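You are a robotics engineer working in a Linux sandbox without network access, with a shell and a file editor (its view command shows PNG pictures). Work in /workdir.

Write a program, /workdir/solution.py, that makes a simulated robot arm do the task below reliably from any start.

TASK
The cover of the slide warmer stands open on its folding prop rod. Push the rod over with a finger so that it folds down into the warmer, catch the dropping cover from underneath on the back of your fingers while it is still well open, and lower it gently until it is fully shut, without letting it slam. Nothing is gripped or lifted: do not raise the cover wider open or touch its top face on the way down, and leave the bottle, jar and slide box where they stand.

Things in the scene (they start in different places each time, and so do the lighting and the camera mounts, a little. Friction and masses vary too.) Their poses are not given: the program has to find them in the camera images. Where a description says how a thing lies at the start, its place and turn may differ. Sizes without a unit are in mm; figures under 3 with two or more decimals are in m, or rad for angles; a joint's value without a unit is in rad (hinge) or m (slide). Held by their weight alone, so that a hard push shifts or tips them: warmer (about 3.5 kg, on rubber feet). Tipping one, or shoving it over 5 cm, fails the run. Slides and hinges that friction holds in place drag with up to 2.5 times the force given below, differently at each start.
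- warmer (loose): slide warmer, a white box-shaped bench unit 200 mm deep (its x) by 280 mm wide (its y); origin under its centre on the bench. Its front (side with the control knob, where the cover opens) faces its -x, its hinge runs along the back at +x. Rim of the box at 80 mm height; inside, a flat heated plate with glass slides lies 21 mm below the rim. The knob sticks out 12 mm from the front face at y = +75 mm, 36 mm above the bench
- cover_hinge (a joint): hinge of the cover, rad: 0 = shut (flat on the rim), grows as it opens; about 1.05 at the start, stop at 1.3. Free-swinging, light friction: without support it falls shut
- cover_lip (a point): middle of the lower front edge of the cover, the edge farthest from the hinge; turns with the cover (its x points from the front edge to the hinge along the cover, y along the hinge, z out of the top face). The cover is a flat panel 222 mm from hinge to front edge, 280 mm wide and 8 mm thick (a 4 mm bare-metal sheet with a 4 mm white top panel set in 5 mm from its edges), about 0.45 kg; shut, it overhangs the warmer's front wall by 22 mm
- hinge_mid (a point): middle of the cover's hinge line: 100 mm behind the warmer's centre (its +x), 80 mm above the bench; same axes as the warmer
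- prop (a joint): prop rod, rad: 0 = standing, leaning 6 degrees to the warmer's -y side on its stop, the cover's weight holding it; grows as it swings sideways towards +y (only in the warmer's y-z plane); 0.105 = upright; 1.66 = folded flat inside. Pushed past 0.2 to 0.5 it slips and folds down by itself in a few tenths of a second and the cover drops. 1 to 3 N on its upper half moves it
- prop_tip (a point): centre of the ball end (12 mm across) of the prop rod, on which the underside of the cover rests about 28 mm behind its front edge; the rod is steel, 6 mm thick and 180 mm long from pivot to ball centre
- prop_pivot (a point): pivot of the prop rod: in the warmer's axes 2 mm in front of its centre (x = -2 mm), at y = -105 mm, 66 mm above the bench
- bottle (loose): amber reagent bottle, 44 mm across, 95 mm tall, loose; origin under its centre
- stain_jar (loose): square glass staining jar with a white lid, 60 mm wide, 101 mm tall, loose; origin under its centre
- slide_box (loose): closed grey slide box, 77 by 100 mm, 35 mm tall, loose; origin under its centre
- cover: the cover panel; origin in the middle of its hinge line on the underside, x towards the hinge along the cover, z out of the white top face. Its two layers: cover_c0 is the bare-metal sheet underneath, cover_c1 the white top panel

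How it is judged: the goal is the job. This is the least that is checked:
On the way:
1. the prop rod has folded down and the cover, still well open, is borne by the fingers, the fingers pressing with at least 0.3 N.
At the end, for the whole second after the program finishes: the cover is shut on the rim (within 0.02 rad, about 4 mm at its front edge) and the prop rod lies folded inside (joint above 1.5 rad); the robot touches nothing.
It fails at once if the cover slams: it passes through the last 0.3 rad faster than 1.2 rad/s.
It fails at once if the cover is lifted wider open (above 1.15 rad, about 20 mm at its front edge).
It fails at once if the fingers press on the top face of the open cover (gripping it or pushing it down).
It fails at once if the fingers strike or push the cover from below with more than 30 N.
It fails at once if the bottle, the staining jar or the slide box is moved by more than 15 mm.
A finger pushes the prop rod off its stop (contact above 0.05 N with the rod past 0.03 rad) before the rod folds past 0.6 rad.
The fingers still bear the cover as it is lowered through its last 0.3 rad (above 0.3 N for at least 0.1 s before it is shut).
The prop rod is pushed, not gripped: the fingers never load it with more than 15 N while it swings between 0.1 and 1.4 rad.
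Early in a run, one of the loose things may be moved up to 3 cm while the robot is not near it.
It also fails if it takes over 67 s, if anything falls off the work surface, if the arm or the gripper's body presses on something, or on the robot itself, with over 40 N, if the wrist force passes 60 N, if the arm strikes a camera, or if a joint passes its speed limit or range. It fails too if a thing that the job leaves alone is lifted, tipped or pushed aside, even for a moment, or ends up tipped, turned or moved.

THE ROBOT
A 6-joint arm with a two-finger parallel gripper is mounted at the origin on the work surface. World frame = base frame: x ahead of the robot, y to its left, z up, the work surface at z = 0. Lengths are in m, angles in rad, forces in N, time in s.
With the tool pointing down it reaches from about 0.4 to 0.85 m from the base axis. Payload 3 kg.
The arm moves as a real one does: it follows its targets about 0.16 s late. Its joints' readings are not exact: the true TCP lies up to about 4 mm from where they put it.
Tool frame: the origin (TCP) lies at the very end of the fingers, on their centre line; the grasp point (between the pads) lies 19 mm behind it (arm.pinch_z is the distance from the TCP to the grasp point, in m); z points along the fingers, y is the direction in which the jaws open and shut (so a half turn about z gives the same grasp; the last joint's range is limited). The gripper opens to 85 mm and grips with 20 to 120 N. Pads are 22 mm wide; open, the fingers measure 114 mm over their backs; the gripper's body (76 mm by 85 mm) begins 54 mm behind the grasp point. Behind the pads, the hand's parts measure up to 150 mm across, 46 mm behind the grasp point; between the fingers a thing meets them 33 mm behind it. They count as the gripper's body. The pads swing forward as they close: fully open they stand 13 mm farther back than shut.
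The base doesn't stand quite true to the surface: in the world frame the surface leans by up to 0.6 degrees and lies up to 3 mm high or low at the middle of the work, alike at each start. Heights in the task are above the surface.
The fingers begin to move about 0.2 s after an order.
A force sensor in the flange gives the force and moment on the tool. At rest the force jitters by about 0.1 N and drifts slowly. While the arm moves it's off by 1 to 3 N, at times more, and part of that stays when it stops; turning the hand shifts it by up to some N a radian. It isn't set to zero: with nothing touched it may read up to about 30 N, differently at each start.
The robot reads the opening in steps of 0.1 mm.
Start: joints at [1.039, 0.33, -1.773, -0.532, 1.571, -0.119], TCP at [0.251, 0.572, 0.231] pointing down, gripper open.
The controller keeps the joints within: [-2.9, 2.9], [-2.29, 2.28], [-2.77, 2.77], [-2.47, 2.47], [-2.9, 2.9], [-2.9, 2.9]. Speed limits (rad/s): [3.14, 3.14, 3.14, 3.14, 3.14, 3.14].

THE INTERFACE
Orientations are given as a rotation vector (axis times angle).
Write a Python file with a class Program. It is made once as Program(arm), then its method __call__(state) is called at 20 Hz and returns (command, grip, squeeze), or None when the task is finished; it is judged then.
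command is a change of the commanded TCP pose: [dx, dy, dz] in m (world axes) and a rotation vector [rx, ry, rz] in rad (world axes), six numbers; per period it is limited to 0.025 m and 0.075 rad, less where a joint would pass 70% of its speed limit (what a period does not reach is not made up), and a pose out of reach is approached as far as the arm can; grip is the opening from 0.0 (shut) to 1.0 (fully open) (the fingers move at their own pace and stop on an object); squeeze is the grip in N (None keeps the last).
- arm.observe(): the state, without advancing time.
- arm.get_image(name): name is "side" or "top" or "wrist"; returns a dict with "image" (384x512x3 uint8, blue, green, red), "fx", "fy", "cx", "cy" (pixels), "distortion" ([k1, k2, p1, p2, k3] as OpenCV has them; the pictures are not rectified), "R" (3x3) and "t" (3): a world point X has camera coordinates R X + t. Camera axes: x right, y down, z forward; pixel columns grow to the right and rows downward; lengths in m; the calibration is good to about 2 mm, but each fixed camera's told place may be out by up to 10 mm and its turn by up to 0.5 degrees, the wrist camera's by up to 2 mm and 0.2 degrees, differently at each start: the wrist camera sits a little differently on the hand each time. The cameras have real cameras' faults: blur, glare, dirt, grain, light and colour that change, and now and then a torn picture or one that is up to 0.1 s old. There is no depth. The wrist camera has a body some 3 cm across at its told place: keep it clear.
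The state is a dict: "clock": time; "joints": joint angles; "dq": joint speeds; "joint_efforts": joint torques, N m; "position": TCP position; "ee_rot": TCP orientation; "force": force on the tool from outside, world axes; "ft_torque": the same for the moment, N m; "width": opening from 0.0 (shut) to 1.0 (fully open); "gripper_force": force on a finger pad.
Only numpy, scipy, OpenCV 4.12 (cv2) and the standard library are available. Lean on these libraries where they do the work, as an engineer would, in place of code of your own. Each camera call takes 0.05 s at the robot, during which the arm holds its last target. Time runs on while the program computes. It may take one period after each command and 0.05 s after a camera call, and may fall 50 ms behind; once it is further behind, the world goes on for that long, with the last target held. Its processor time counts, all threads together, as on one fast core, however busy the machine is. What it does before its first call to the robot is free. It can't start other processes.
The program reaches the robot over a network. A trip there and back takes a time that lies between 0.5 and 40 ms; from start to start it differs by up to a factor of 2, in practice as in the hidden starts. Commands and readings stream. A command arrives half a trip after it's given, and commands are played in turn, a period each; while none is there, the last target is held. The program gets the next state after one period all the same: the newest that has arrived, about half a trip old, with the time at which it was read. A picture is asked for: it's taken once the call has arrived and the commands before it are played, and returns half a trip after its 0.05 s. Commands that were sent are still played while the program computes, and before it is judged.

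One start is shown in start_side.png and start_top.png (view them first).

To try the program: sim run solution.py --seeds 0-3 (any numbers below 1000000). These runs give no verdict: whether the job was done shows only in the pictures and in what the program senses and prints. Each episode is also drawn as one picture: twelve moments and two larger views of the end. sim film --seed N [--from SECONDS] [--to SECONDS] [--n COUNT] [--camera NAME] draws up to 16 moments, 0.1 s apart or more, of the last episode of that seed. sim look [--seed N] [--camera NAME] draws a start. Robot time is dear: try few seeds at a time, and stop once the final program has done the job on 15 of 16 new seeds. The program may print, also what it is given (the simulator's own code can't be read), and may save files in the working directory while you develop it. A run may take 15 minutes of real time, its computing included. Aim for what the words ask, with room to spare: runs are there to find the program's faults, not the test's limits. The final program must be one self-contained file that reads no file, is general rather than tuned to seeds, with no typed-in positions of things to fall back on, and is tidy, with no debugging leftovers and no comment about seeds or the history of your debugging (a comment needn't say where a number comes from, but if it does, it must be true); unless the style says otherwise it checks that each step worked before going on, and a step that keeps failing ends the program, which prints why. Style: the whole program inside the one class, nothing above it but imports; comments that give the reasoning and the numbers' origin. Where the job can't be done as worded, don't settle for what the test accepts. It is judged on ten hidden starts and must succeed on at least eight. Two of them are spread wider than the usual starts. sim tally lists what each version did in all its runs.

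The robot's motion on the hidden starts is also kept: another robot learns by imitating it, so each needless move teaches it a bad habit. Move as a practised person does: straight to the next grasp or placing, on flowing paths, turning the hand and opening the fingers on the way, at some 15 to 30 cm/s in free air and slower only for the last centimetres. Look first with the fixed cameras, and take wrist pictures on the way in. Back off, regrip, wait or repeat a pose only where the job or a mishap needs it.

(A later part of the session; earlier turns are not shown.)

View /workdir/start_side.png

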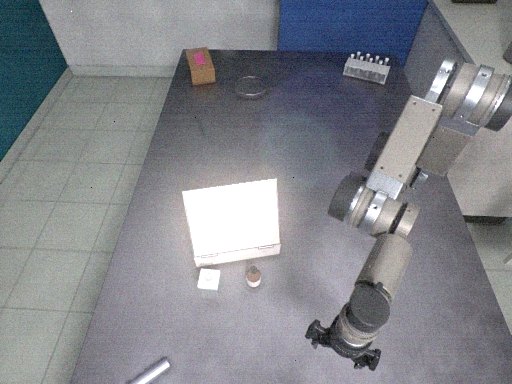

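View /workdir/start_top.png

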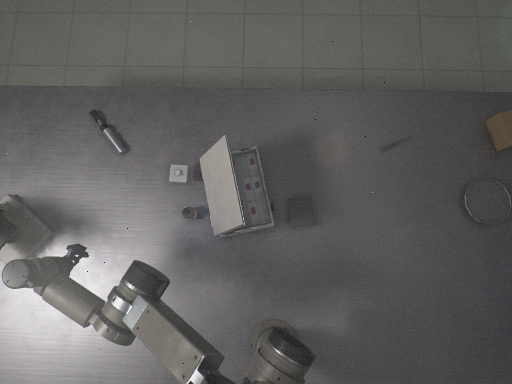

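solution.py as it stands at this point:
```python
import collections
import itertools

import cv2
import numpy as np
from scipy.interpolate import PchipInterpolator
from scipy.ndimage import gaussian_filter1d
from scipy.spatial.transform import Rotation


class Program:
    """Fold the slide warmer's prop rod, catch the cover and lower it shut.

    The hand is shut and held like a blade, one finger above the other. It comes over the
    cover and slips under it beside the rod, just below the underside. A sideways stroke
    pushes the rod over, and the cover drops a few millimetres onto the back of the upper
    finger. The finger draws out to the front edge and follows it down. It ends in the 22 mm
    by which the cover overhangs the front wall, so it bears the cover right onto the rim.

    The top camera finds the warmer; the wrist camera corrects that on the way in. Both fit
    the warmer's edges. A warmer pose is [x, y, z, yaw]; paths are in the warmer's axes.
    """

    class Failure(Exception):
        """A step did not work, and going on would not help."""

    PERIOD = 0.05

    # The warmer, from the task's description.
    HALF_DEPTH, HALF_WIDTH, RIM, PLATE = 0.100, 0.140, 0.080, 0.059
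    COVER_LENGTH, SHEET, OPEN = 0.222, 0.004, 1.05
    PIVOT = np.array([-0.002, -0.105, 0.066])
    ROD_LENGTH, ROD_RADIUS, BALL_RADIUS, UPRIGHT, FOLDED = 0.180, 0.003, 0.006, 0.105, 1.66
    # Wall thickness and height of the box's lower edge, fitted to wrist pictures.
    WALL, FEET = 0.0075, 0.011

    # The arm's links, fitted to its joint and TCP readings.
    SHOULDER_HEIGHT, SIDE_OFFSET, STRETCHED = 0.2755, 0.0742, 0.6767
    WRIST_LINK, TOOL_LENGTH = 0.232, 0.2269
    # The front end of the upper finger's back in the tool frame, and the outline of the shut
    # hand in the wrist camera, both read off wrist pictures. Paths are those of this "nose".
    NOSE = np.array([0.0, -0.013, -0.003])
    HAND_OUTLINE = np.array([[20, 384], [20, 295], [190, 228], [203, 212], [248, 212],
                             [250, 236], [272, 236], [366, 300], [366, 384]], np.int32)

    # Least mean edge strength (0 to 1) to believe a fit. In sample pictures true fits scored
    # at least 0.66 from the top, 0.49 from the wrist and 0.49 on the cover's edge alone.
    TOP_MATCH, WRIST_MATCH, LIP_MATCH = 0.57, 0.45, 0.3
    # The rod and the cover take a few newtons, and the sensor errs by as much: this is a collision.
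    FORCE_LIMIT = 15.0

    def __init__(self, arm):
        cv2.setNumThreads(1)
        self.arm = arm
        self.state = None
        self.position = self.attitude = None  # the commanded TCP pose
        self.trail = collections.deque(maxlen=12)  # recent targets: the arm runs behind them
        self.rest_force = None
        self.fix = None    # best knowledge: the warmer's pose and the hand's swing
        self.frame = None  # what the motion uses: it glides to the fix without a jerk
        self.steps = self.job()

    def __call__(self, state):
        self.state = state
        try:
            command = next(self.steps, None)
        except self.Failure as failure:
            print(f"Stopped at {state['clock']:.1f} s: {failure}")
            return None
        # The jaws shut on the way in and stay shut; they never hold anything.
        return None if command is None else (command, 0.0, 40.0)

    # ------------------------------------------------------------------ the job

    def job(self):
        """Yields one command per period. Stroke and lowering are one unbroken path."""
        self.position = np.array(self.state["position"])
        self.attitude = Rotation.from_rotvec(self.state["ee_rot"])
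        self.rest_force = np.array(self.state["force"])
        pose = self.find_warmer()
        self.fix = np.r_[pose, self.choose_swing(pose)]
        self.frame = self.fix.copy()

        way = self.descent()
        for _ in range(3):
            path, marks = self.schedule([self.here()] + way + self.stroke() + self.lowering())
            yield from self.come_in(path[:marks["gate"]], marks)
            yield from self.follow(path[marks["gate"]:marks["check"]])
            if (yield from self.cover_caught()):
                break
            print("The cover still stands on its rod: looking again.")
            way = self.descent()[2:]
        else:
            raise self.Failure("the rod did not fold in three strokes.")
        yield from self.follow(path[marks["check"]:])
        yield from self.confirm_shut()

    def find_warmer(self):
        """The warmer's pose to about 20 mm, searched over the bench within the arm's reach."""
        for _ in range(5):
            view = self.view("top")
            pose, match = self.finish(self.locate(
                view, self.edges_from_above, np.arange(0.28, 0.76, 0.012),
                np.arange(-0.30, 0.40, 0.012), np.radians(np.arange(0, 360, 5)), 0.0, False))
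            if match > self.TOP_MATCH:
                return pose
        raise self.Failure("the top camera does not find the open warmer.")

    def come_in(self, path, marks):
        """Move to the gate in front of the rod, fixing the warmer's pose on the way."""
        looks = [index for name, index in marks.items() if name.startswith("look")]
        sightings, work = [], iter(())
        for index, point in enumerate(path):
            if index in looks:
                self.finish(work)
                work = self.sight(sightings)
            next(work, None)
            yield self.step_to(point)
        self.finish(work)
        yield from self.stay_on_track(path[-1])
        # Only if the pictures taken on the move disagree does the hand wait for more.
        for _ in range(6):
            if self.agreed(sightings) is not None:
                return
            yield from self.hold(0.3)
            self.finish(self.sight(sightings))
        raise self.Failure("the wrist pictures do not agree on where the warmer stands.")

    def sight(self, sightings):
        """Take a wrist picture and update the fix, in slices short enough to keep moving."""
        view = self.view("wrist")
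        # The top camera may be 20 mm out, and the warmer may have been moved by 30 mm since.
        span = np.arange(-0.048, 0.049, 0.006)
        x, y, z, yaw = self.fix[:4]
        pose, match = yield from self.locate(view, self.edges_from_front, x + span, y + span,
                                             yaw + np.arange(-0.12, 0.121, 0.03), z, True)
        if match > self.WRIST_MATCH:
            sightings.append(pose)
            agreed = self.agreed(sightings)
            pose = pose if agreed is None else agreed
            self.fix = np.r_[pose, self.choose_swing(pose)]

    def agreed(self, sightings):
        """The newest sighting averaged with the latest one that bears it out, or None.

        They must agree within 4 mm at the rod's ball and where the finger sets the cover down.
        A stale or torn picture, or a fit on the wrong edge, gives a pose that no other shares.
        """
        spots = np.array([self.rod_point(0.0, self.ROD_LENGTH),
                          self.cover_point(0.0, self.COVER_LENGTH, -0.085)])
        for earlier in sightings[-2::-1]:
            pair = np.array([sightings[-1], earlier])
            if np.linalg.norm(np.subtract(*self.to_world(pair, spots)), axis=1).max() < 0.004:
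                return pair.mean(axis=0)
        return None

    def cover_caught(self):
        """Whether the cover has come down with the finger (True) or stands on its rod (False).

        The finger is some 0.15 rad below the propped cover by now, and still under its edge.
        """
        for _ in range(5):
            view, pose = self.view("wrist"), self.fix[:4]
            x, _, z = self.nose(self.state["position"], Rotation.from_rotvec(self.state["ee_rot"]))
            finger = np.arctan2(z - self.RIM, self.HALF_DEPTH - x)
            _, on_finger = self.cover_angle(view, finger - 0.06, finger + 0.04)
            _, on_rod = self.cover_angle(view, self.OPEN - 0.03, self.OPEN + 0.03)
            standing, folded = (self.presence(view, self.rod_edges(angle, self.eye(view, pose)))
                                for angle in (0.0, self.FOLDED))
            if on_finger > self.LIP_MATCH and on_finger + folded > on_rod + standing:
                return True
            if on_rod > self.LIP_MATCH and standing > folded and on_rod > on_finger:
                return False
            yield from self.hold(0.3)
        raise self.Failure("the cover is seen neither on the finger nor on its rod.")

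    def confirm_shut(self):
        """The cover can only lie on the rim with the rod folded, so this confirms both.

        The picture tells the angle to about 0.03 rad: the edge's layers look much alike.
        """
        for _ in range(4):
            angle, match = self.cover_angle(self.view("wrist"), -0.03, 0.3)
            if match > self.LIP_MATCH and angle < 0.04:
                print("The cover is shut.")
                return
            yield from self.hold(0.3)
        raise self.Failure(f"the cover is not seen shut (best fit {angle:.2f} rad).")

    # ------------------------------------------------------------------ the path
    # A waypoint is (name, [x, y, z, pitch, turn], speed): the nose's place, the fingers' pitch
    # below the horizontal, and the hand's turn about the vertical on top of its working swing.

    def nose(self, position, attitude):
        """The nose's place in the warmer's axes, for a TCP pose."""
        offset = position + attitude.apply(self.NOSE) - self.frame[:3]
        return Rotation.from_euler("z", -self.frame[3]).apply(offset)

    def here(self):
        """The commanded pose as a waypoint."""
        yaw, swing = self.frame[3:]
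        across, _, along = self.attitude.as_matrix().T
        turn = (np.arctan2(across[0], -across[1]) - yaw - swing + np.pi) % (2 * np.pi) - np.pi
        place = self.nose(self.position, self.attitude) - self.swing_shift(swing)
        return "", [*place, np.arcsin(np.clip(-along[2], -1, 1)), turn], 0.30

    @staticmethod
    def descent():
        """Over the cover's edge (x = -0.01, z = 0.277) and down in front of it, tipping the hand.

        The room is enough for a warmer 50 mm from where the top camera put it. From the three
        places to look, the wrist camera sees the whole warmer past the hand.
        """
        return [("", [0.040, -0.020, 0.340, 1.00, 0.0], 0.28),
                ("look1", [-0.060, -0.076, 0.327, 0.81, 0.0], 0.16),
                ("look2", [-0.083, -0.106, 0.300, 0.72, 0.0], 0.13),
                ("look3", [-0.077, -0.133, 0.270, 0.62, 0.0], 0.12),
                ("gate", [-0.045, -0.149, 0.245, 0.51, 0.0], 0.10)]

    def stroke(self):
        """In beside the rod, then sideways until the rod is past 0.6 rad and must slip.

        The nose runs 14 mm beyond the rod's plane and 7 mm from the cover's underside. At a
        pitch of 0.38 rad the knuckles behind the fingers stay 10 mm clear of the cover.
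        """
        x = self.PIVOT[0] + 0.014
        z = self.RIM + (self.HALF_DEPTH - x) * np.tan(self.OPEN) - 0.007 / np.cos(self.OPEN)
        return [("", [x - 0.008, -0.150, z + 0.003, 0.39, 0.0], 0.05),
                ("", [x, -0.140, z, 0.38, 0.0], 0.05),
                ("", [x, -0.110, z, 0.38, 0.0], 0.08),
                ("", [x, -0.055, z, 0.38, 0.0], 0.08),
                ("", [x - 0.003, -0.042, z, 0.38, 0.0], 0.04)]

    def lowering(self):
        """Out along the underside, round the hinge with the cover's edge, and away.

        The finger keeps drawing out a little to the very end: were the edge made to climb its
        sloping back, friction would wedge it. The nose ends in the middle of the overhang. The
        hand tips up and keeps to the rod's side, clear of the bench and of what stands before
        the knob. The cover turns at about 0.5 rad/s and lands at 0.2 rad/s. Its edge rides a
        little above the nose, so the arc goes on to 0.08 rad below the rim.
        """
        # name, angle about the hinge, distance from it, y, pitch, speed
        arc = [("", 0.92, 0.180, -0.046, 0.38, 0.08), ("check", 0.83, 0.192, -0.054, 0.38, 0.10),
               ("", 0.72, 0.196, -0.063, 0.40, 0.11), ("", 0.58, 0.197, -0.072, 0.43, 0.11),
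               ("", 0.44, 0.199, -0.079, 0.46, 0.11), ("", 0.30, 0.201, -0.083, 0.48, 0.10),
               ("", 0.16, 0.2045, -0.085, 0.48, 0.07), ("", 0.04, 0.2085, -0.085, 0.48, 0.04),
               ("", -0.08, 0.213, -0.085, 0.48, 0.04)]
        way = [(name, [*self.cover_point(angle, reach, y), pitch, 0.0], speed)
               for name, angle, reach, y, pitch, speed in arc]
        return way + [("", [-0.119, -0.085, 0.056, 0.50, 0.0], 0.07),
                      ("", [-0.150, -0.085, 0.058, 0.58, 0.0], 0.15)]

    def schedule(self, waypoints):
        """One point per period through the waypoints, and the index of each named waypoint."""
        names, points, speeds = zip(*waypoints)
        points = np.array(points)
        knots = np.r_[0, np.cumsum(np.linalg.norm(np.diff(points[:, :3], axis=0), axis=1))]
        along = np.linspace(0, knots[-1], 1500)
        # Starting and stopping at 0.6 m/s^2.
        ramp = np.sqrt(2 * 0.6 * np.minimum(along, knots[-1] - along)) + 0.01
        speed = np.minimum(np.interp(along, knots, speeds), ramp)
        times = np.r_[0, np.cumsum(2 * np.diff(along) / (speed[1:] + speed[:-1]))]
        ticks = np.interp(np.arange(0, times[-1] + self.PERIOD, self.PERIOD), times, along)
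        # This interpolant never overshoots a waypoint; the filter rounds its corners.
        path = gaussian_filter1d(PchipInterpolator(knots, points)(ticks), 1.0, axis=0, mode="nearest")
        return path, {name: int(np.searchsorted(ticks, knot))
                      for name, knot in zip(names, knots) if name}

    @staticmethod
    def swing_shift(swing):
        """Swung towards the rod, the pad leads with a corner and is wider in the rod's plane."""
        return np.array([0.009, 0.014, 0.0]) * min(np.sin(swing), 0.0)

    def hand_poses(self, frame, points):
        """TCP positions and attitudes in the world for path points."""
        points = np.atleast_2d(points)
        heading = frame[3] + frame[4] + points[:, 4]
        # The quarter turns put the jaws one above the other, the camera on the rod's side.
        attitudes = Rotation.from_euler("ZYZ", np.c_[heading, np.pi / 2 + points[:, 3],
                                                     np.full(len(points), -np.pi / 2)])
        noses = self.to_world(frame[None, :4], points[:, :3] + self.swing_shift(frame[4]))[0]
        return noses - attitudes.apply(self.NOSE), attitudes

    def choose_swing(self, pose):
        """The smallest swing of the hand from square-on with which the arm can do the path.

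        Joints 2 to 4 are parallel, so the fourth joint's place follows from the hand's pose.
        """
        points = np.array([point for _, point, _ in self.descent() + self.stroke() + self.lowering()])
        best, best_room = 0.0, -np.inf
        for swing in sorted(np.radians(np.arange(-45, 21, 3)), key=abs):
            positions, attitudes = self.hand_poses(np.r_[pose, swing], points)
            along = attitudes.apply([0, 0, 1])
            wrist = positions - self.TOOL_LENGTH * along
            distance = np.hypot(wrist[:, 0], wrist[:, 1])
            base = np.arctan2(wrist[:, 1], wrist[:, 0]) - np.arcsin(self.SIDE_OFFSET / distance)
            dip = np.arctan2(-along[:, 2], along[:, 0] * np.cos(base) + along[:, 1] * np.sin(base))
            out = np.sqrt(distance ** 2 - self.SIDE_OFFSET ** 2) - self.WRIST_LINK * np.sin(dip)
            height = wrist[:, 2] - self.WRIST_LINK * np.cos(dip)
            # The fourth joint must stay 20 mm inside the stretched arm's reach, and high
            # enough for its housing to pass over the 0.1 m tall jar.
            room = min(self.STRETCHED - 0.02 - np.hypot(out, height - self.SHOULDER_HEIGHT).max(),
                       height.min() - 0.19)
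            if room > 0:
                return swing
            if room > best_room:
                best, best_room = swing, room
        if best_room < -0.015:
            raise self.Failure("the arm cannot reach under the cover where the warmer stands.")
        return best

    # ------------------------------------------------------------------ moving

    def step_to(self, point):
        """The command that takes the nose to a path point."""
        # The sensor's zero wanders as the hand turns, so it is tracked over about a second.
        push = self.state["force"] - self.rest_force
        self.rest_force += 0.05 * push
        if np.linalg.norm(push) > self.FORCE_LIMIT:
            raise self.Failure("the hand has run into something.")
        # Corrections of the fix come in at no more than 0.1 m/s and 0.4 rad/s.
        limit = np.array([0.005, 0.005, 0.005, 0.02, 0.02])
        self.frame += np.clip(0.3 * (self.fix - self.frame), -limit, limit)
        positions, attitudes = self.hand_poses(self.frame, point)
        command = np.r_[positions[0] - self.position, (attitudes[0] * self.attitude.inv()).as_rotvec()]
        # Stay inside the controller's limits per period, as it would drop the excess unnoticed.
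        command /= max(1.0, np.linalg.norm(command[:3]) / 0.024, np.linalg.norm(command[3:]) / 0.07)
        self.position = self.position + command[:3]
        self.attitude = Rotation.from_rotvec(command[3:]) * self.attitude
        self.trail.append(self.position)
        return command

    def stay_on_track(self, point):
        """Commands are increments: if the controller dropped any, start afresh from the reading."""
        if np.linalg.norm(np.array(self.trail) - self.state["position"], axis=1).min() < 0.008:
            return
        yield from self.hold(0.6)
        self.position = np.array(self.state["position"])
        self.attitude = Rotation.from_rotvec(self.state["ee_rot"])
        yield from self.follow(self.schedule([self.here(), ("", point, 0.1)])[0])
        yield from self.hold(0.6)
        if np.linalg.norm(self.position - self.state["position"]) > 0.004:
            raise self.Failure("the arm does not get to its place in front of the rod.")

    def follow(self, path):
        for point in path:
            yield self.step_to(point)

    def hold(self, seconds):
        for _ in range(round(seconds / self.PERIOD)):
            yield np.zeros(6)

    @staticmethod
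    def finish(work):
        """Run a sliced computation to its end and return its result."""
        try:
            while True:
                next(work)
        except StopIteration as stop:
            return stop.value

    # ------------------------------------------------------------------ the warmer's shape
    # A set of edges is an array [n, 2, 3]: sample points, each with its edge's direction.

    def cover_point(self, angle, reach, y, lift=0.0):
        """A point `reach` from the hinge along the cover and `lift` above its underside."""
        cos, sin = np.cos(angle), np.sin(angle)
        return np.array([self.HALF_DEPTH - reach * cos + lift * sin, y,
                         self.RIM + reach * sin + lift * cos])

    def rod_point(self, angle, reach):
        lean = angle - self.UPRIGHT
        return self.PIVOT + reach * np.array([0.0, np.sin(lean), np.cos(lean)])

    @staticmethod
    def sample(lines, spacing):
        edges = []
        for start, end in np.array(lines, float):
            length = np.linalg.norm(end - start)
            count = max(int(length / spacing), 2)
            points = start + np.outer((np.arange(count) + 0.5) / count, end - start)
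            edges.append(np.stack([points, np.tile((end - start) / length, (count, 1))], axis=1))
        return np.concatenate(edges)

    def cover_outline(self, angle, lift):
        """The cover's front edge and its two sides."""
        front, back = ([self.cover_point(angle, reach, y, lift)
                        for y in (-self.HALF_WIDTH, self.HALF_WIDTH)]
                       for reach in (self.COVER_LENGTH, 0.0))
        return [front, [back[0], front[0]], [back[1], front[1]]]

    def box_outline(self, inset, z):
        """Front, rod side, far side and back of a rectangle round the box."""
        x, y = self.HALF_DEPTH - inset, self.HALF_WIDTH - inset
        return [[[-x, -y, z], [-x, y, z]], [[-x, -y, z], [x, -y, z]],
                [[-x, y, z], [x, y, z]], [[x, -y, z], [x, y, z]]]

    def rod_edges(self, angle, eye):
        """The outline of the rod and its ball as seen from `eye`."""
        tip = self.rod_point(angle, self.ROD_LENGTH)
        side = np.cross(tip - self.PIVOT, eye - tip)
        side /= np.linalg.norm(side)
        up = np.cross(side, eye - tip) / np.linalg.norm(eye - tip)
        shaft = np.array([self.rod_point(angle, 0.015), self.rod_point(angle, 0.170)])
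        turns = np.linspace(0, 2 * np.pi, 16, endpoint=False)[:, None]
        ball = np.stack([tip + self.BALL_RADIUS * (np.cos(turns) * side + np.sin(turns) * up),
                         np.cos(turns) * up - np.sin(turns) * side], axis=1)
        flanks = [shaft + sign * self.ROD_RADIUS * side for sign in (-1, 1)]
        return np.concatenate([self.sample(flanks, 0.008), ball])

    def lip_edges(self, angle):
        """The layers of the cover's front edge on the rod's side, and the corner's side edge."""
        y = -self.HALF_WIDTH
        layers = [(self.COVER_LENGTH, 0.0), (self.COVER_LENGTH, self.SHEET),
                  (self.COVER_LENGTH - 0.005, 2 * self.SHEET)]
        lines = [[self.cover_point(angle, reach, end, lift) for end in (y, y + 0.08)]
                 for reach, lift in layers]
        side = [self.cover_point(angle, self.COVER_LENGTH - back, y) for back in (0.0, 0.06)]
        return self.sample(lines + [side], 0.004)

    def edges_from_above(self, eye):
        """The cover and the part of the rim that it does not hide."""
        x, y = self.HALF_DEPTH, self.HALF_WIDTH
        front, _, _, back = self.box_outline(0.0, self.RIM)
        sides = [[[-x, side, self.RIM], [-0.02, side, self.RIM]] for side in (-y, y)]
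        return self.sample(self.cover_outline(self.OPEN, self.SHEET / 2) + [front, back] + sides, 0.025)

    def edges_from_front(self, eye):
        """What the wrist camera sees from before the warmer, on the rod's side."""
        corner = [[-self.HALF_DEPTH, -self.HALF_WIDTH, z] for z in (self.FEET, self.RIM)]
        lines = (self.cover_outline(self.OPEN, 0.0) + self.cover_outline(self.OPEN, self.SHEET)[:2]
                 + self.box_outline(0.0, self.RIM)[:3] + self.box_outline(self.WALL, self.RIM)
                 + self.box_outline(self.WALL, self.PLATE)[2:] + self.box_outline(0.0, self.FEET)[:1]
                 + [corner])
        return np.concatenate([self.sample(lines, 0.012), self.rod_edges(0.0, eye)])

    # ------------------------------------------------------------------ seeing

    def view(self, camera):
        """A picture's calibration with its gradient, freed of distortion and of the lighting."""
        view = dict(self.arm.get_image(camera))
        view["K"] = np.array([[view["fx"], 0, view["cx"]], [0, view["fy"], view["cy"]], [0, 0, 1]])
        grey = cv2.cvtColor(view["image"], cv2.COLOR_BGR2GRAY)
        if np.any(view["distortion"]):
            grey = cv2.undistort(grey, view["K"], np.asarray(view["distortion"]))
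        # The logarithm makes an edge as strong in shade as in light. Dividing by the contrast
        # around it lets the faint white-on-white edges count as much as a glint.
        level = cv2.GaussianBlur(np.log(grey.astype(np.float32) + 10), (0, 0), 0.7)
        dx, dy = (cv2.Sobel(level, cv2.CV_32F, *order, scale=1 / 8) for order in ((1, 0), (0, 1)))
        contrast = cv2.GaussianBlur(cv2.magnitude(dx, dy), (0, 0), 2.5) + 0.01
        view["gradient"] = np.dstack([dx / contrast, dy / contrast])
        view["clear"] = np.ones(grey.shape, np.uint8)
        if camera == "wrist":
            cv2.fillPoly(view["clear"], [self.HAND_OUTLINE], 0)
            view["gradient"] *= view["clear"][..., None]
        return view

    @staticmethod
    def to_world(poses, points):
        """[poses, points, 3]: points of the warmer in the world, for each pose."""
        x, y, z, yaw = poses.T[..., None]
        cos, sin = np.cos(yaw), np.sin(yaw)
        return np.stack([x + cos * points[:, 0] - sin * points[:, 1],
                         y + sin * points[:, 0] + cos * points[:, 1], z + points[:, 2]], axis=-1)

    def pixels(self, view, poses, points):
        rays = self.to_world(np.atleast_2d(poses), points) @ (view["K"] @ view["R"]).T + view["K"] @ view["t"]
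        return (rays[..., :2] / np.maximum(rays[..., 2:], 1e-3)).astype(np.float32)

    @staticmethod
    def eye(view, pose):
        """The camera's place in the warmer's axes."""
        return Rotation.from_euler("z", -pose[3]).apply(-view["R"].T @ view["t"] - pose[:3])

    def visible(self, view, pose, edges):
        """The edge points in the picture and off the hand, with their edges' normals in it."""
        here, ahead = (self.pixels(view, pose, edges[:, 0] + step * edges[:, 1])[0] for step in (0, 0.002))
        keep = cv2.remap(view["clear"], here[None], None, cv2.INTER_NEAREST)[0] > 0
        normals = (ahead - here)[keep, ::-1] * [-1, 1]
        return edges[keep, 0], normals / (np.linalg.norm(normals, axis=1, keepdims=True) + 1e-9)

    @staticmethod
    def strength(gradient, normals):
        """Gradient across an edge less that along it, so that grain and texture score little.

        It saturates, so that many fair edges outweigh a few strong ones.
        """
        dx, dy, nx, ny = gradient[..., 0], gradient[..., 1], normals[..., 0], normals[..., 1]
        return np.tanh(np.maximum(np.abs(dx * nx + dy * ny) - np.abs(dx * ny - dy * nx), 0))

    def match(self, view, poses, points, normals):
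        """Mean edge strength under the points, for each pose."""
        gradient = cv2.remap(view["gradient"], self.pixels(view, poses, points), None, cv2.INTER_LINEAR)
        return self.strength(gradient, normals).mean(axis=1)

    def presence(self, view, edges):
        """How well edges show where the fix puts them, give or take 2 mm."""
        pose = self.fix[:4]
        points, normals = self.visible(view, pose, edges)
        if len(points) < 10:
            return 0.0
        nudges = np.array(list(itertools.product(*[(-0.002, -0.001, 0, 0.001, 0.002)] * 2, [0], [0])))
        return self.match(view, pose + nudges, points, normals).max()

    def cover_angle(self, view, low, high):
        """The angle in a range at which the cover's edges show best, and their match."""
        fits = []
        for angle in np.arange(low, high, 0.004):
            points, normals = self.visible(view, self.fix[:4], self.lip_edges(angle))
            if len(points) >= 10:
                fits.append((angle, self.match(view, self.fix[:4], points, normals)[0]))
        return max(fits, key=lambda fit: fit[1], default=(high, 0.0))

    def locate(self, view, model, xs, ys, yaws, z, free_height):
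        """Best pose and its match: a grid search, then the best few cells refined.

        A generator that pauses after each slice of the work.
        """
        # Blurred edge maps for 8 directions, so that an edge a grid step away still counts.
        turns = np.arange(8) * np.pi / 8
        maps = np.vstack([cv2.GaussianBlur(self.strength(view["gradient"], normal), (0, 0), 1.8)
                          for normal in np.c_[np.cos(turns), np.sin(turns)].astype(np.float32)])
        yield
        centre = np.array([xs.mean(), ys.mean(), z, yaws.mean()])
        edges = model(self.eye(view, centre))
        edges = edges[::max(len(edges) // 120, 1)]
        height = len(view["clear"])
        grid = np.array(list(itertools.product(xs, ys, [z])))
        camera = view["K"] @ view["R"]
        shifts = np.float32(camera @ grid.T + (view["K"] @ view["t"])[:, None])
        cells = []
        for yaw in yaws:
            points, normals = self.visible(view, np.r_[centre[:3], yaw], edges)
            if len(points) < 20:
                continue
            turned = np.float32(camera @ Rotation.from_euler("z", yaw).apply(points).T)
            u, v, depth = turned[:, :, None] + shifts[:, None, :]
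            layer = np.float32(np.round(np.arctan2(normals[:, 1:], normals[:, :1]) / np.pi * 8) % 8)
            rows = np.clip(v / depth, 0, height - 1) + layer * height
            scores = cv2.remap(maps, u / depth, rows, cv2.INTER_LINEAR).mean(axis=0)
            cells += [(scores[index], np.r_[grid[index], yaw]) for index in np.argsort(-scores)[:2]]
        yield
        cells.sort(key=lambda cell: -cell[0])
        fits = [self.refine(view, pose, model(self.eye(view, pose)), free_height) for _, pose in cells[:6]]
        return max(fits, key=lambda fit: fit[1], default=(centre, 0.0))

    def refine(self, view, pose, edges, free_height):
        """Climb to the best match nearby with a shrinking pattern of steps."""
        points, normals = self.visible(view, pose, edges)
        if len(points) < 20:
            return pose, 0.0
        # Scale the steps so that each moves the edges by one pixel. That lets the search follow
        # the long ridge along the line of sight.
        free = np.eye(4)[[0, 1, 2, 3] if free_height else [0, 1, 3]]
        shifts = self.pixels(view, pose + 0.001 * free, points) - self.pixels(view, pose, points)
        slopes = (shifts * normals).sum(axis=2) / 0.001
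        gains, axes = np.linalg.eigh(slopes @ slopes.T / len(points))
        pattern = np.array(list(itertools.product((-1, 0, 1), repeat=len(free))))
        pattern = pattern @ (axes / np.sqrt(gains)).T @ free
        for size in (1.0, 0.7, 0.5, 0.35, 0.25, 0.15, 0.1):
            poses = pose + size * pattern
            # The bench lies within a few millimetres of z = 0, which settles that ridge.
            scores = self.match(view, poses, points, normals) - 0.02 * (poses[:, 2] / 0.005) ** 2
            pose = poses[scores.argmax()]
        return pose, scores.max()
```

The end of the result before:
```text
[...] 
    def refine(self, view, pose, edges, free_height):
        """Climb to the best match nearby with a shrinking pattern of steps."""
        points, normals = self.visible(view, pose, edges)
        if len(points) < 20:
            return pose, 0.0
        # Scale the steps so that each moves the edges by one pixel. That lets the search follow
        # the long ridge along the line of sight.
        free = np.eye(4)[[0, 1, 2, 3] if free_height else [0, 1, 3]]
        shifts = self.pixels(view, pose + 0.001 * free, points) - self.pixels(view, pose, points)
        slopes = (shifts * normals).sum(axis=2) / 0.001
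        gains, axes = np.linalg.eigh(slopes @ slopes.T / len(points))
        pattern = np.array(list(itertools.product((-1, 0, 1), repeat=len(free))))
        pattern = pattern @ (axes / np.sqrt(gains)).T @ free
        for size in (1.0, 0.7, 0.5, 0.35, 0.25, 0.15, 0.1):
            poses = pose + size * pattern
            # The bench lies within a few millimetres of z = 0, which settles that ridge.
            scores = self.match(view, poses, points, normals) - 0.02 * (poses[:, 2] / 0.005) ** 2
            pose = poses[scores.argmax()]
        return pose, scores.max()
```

```bash
cd /workdir; python3 - <<'E'
s=open('solution.py').read()
s=s.replace('''                return
            yield from self.hold(0.3)
            self.finish(self.sight(sightings))''','''                return
            yield from self.follow([path[-1]] * 8)
            self.finish(self.sight(sightings))''')
s=s.replace("Swung towards the rod, the pad leads","With a negative swing the pad leads")
s=s.replace("and the sensor errs by as much: this is a collision.","and the sensor errs by as much; 15 N is a collision.")
open('solution.py','w').write(s)
E
sim run solution.py --seeds 2000-2007
```

```text
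seed 2000: ran (11.72 s, 0.14 s of it while the program computed)
  peaks (forces smoothed over 0.04 s; joint_speed as a share of its limit): {'wrist_N': 1.66, 'joint_speed': 0.35}
  printed:
    The cover is shut.
seed 2001: ran (11.36 s, 0.17 s of it while the program computed)
  peaks (forces smoothed over 0.04 s; joint_speed as a share of its limit): {'wrist_N': 2.68, 'joint_speed': 0.36}
  printed:
    The cover is shut.
seed 2002: ran (11.4 s)
  peaks (forces smoothed over 0.04 s; joint_speed as a share of its limit): {'wrist_N': 1.93, 'joint_speed': 0.21}
  printed:
    The cover is shut.
seed 2003: ran (11.92 s, 0.2 s of it while the program computed)
  peaks (forces smoothed over 0.04 s; joint_speed as a share of its limit): {'wrist_N': 1.95, 'joint_speed': 0.36}
  printed:
    The cover is shut.
seed 2004: ran (11.72 s, 0.07 s of it while the program computed)
  peaks (forces smoothed over 0.04 s; joint_speed as a share of its limit): {'wrist_N': 2.81, 'joint_speed': 0.3}
  printed:
    The cover is shut.
seed 2005: ran (11.54 s, 0.14 s of it while the program computed)
  peaks (forces smoothed over 0.04 s; joint_speed as a share of its limit): {'wrist_N': 2.76, 'joint_speed': 0.32}
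  printed:
    The cover is shut.
seed 2006: ran (11.92 s, 0.07 s of it while the program computed)
  peaks (forces smoothed over 0.04 s; joint_speed as a share of its limit): {'wrist_N': 2.12, 'joint_speed': 0.32}
  printed:
    The cover is shut.
seed 2007: ran (11.83 s, 0.07 s of it while the program computed)
  peaks (forces smoothed over 0.04 s; joint_speed as a share of its limit): {'wrist_N': 2.03, 'joint_speed': 0.33}
  printed:
    The cover is shut.
seed 2000 drawn, picture: /workdir/pics/film_61_2000.png
seed 2001 drawn, picture: /workdir/pics/film_61_2001.png
seed 2002 drawn, picture: /workdir/pics/film_61_2002.png
seed 2003 drawn, picture: /workdir/pics/film_61_2003.png
seed 2004 drawn, picture: /workdir/pics/film_61_2004.png
seed 2005 drawn, picture: /workdir/pics/film_61_2005.png
seed 2006 drawn, picture: /workdir/pics/film_61_2006.png
seed 2007 drawn, picture: /workdir/pics/film_61_2007.png
8 run
```

```bash
cd /workdir; sim run solution.py --seeds 2008-2015 | grep -v -e drawn -e printed:
cat > dev/mont.py <<'E'
import subprocess,re,cv2,numpy as np,sys,glob
T=dict(zip(range(2000,2008),[11.72,11.36,11.4,11.92,11.72,11.54,11.92,11.83]))
rows=[]
for s in range(int(sys.argv[1]),int(sys.argv[2])):
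    t=T.get(s) or float(sys.argv[3+s-2008])
    o=subprocess.run(f'sim film --seed {s} --from {t-3.9:.2f} --to {t-1.65:.2f} --n 16 --camera wrist',shell=True,capture_output=True,text=True).stdout
    im=cv2.imread(re.search(r'/\S+png',o).group());h,w=im.shape[0]//4,im.shape[1]//4
    r=np.hstack([im[i//4*h:,i%4*w:][65:165,95:180] for i in range(2,14)]);rows.append(cv2.resize((255*(r/255.)**.7).astype(np.uint8),None,fx=1.9,fy=1.9,interpolation=cv2.INTER_CUBIC))
cv2.imwrite(f'm{sys.argv[1]}.png',np.vstack(rows))
E
python3 dev/mont.py 2000 2008
```

View /workdir/m2000.png

```text
seed 2008: ran (11.99 s, 0.07 s of it while the program computed)
  peaks (forces smoothed over 0.04 s; joint_speed as a share of its limit): {'wrist_N': 1.66, 'joint_speed': 0.21}
    The cover is shut.
seed 2009: ran (11.47 s, 0.17 s of it while the program computed)
  peaks (forces smoothed over 0.04 s; joint_speed as a share of its limit): {'wrist_N': 2.45, 'joint_speed': 0.25}
    The cover is shut.
seed 2010: ran (11.16 s)
  peaks (forces smoothed over 0.04 s; joint_speed as a share of its limit): {'wrist_N': 3.06, 'joint_speed': 0.28}
    The cover is shut.
seed 2011: ran (11.52 s, 0.07 s of it while the program computed)
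  peaks (forces smoothed over 0.04 s; joint_speed as a share of its limit): {'wrist_N': 1.71, 'joint_speed': 0.23}
    The cover is shut.
seed 2012: ran (11.69 s)
  peaks (forces smoothed over 0.04 s; joint_speed as a share of its limit): {'wrist_N': 2.12, 'joint_speed': 0.29}
    The cover is shut.
seed 2013: ran (11.76 s, 0.07 s of it while the program computed)
  peaks (forces smoothed over 0.04 s; joint_speed as a share of its limit): {'wrist_N': 2.62, 'joint_speed': 0.29}
    The cover is shut.
seed 2014: ran (11.25 s)
  peaks (forces smoothed over 0.04 s; joint_speed as a share of its limit): {'wrist_N': 2.1, 'joint_speed': 0.31}
    The cover is shut.
seed 2015: ran (11.57 s, 0.1 s of it while the program computed)
  peaks (forces smoothed over 0.04 s; joint_speed as a share of its limit): {'wrist_N': 2.59, 'joint_speed': 0.35}
    The cover is shut.
8 run
```

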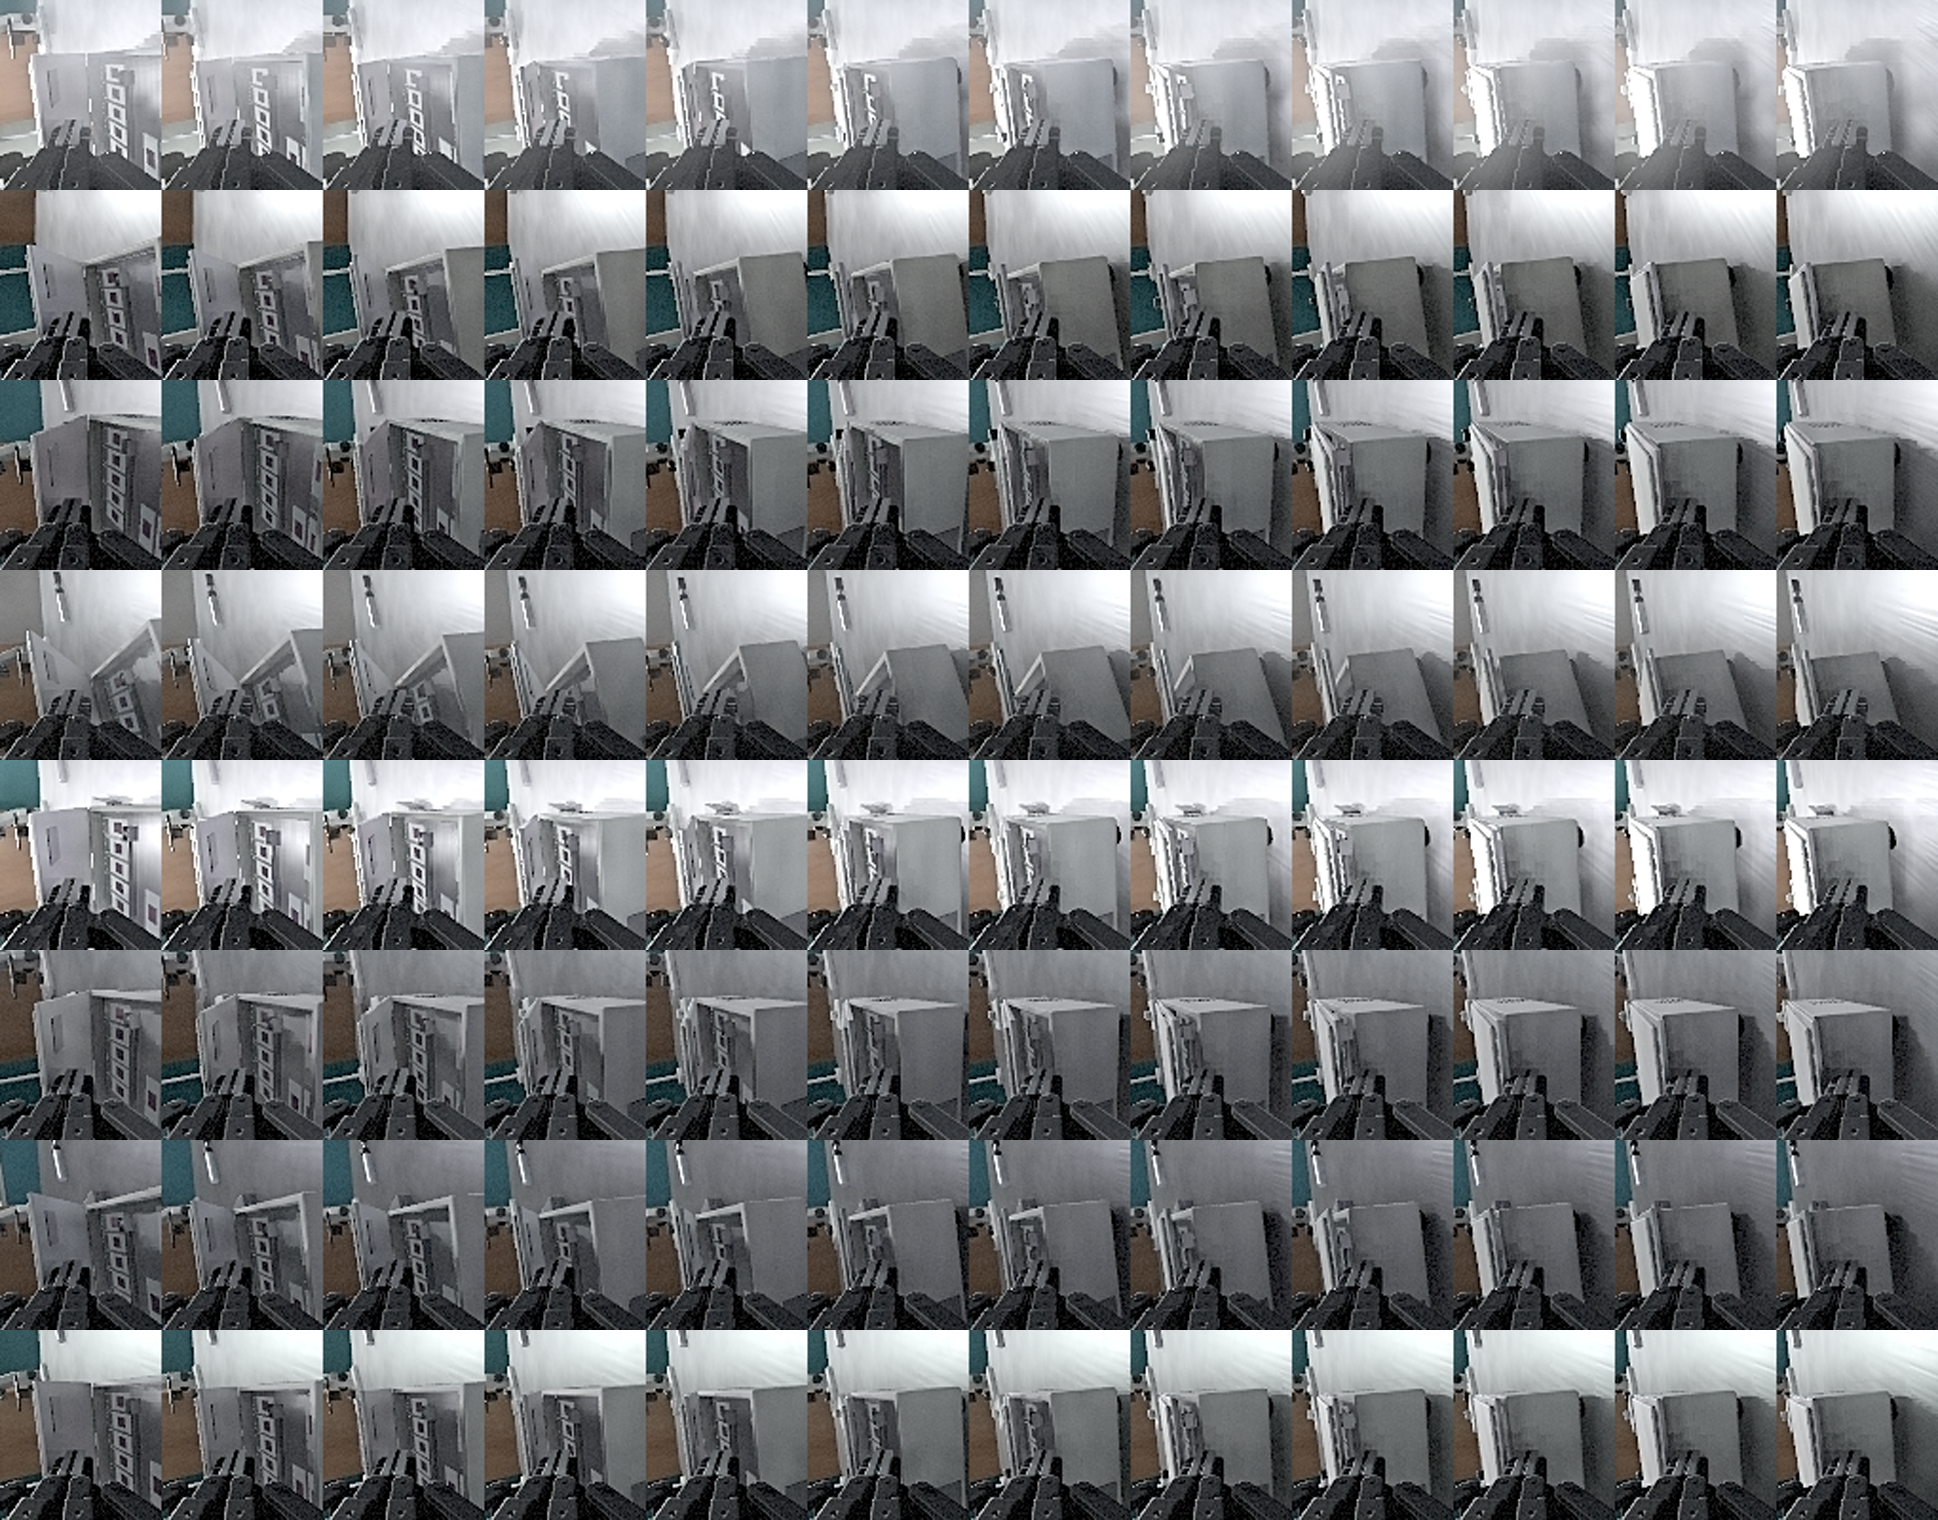

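```bash
cd /workdir; python3 dev/mont.py 2008 2016 11.99 11.47 11.16 11.52 11.69 11.76 11.25 11.57; python3 - <<'E'
import cv2,glob,re,subprocess,numpy as np
T=[]
for s in range(2000,2016):
    e=cv2.imread(glob.glob(f'pics/film_*_{s}.png')[0])[675:,600:]
    o=subprocess.run(f'sim look --seed {s} --camera top',shell=True,capture_output=True,text=True).stdout
    b=cv2.imread(re.search(r'/\S+png',o).group());e=cv2.resize(e,(512,384))
    T.append(np.hstack([b[80:300,150:395],e[80:300,150:395]]))
cv2.imwrite('m.png',np.vstack([np.hstack(T[i:i+4]) for i in range(0,16,4)]))
E
sim tally
```

View /workdir/m2008.png

View /workdir/m.png

```text
version 1, dev/grab.py: 2 runs, on seeds 0-1; peak wrist force 0 N, highest fall 0 mm, largest shift of a thing to be left alone 0 mm
version 2, dev/kin.py: 1 runs, on seeds 0; peak wrist force 2 N, highest fall 0 mm, largest shift of a thing to be left alone 0 mm
version 3, dev/grab.py: 32 runs, on seeds 0-31; peak wrist force 0 N, highest fall 0 mm, largest shift of a thing to be left alone 0 mm
version 4, dev/appr.py: 5 runs, on seeds 5-9; peak wrist force 1 N, highest fall 0 mm, largest shift of a thing to be left alone 0 mm
version 5, dev/logged.py: 1 runs, on seeds 4; peak wrist force 9 N, highest fall 0 mm, largest shift of a thing to be left alone 0 mm
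version 6, dev/logged.py: 1 runs, on seeds 4; peak wrist force 3 N, highest fall 0 mm, largest shift of a thing to be left alone 0 mm
version 7, dev/logged.py: 3 runs, on seeds 4,7,31; peak wrist force 3 N, highest fall 0 mm, largest shift of a thing to be left alone 0 mm
version 8, dev/logged.py: 2 runs, on seeds 9,12; peak wrist force 6 N, highest fall 0 mm, largest shift of a thing to be left alone 0 mm
version 9, dev/logged.py: 6 runs, on seeds 100-105; peak wrist force 3 N, highest fall 0 mm, largest shift of a thing to be left alone 0 mm
version 10, solution.py as it stands: 16 runs, on seeds 2000-2015; peak wrist force 3 N, highest fall 0 mm, largest shift of a thing to be left alone 0 mm
```

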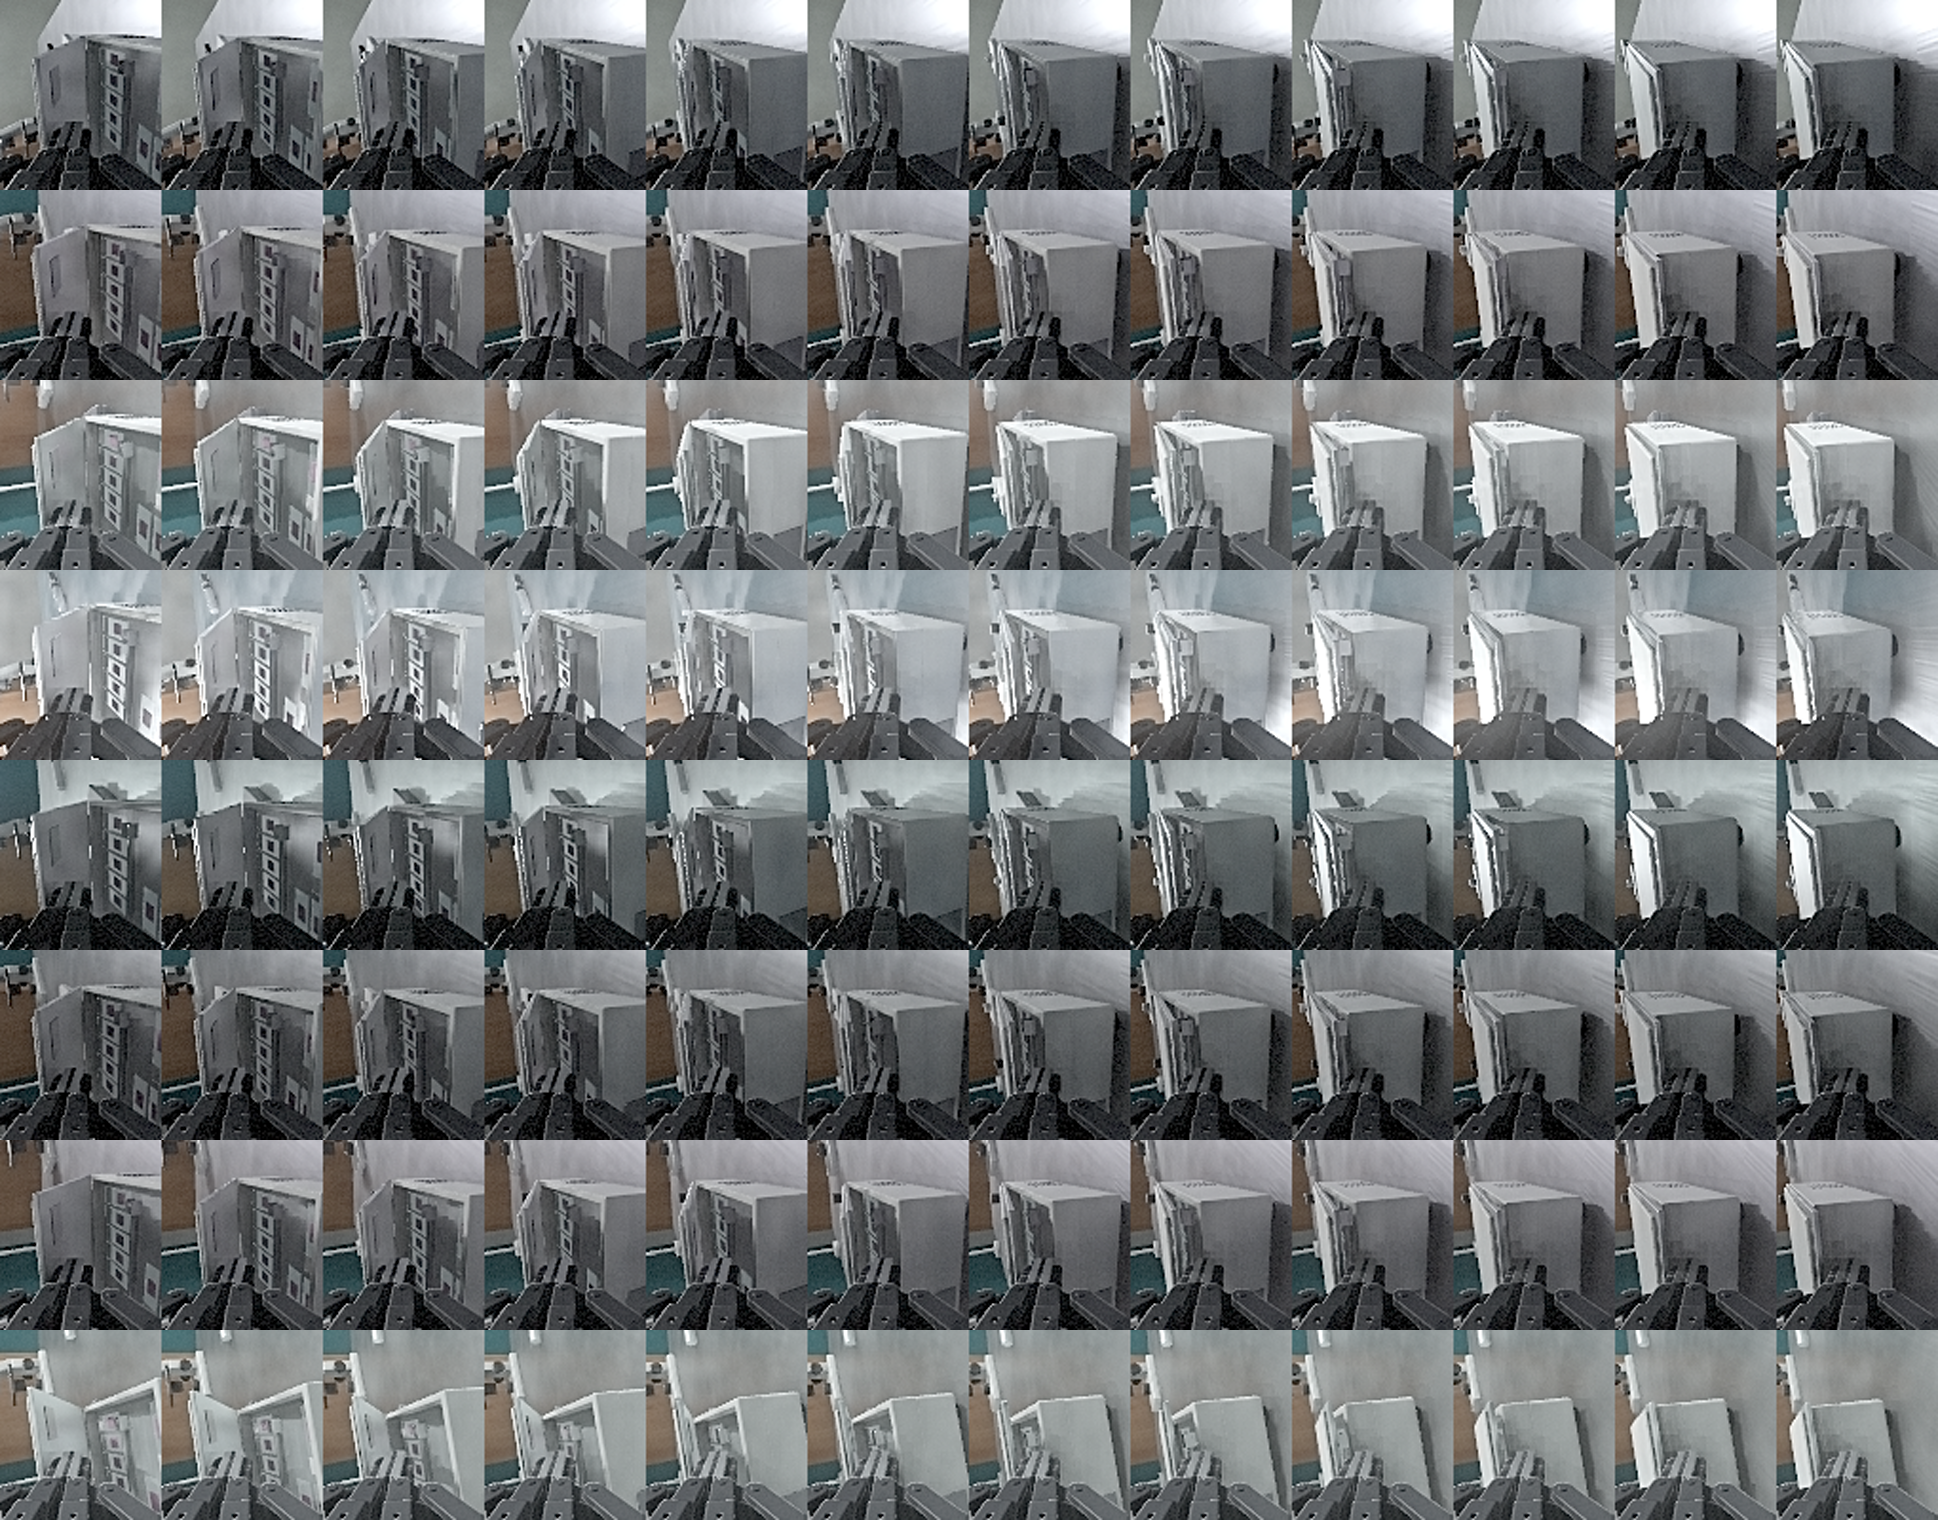

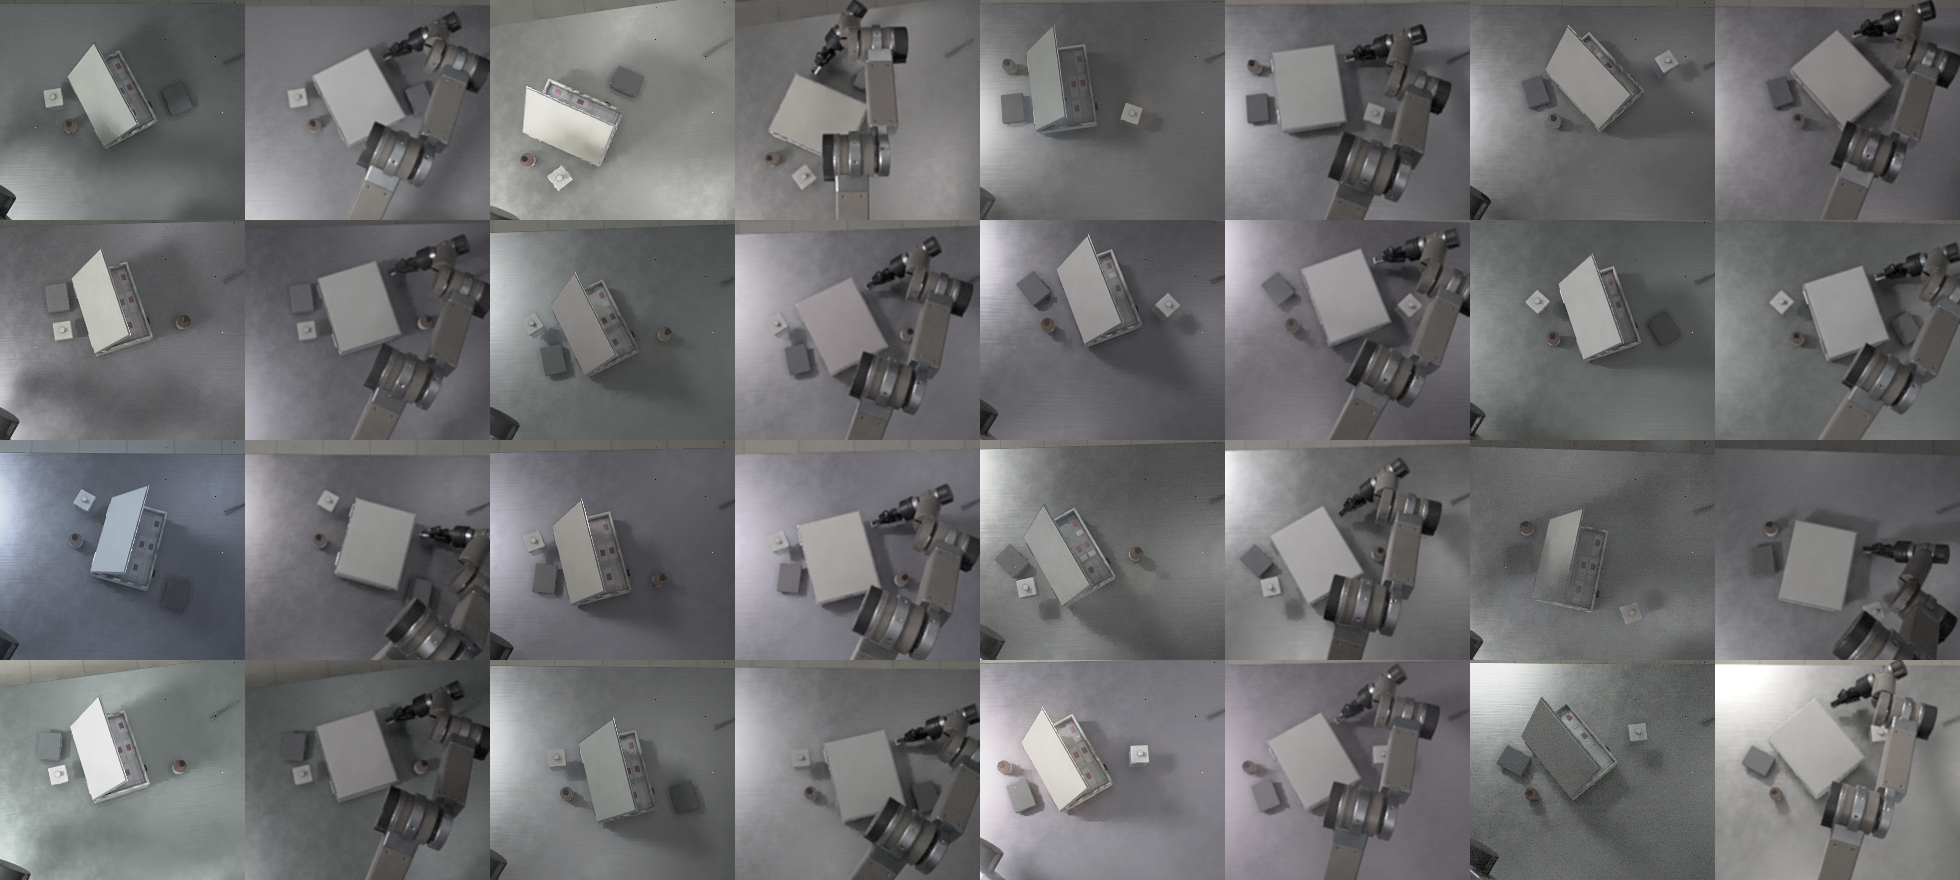

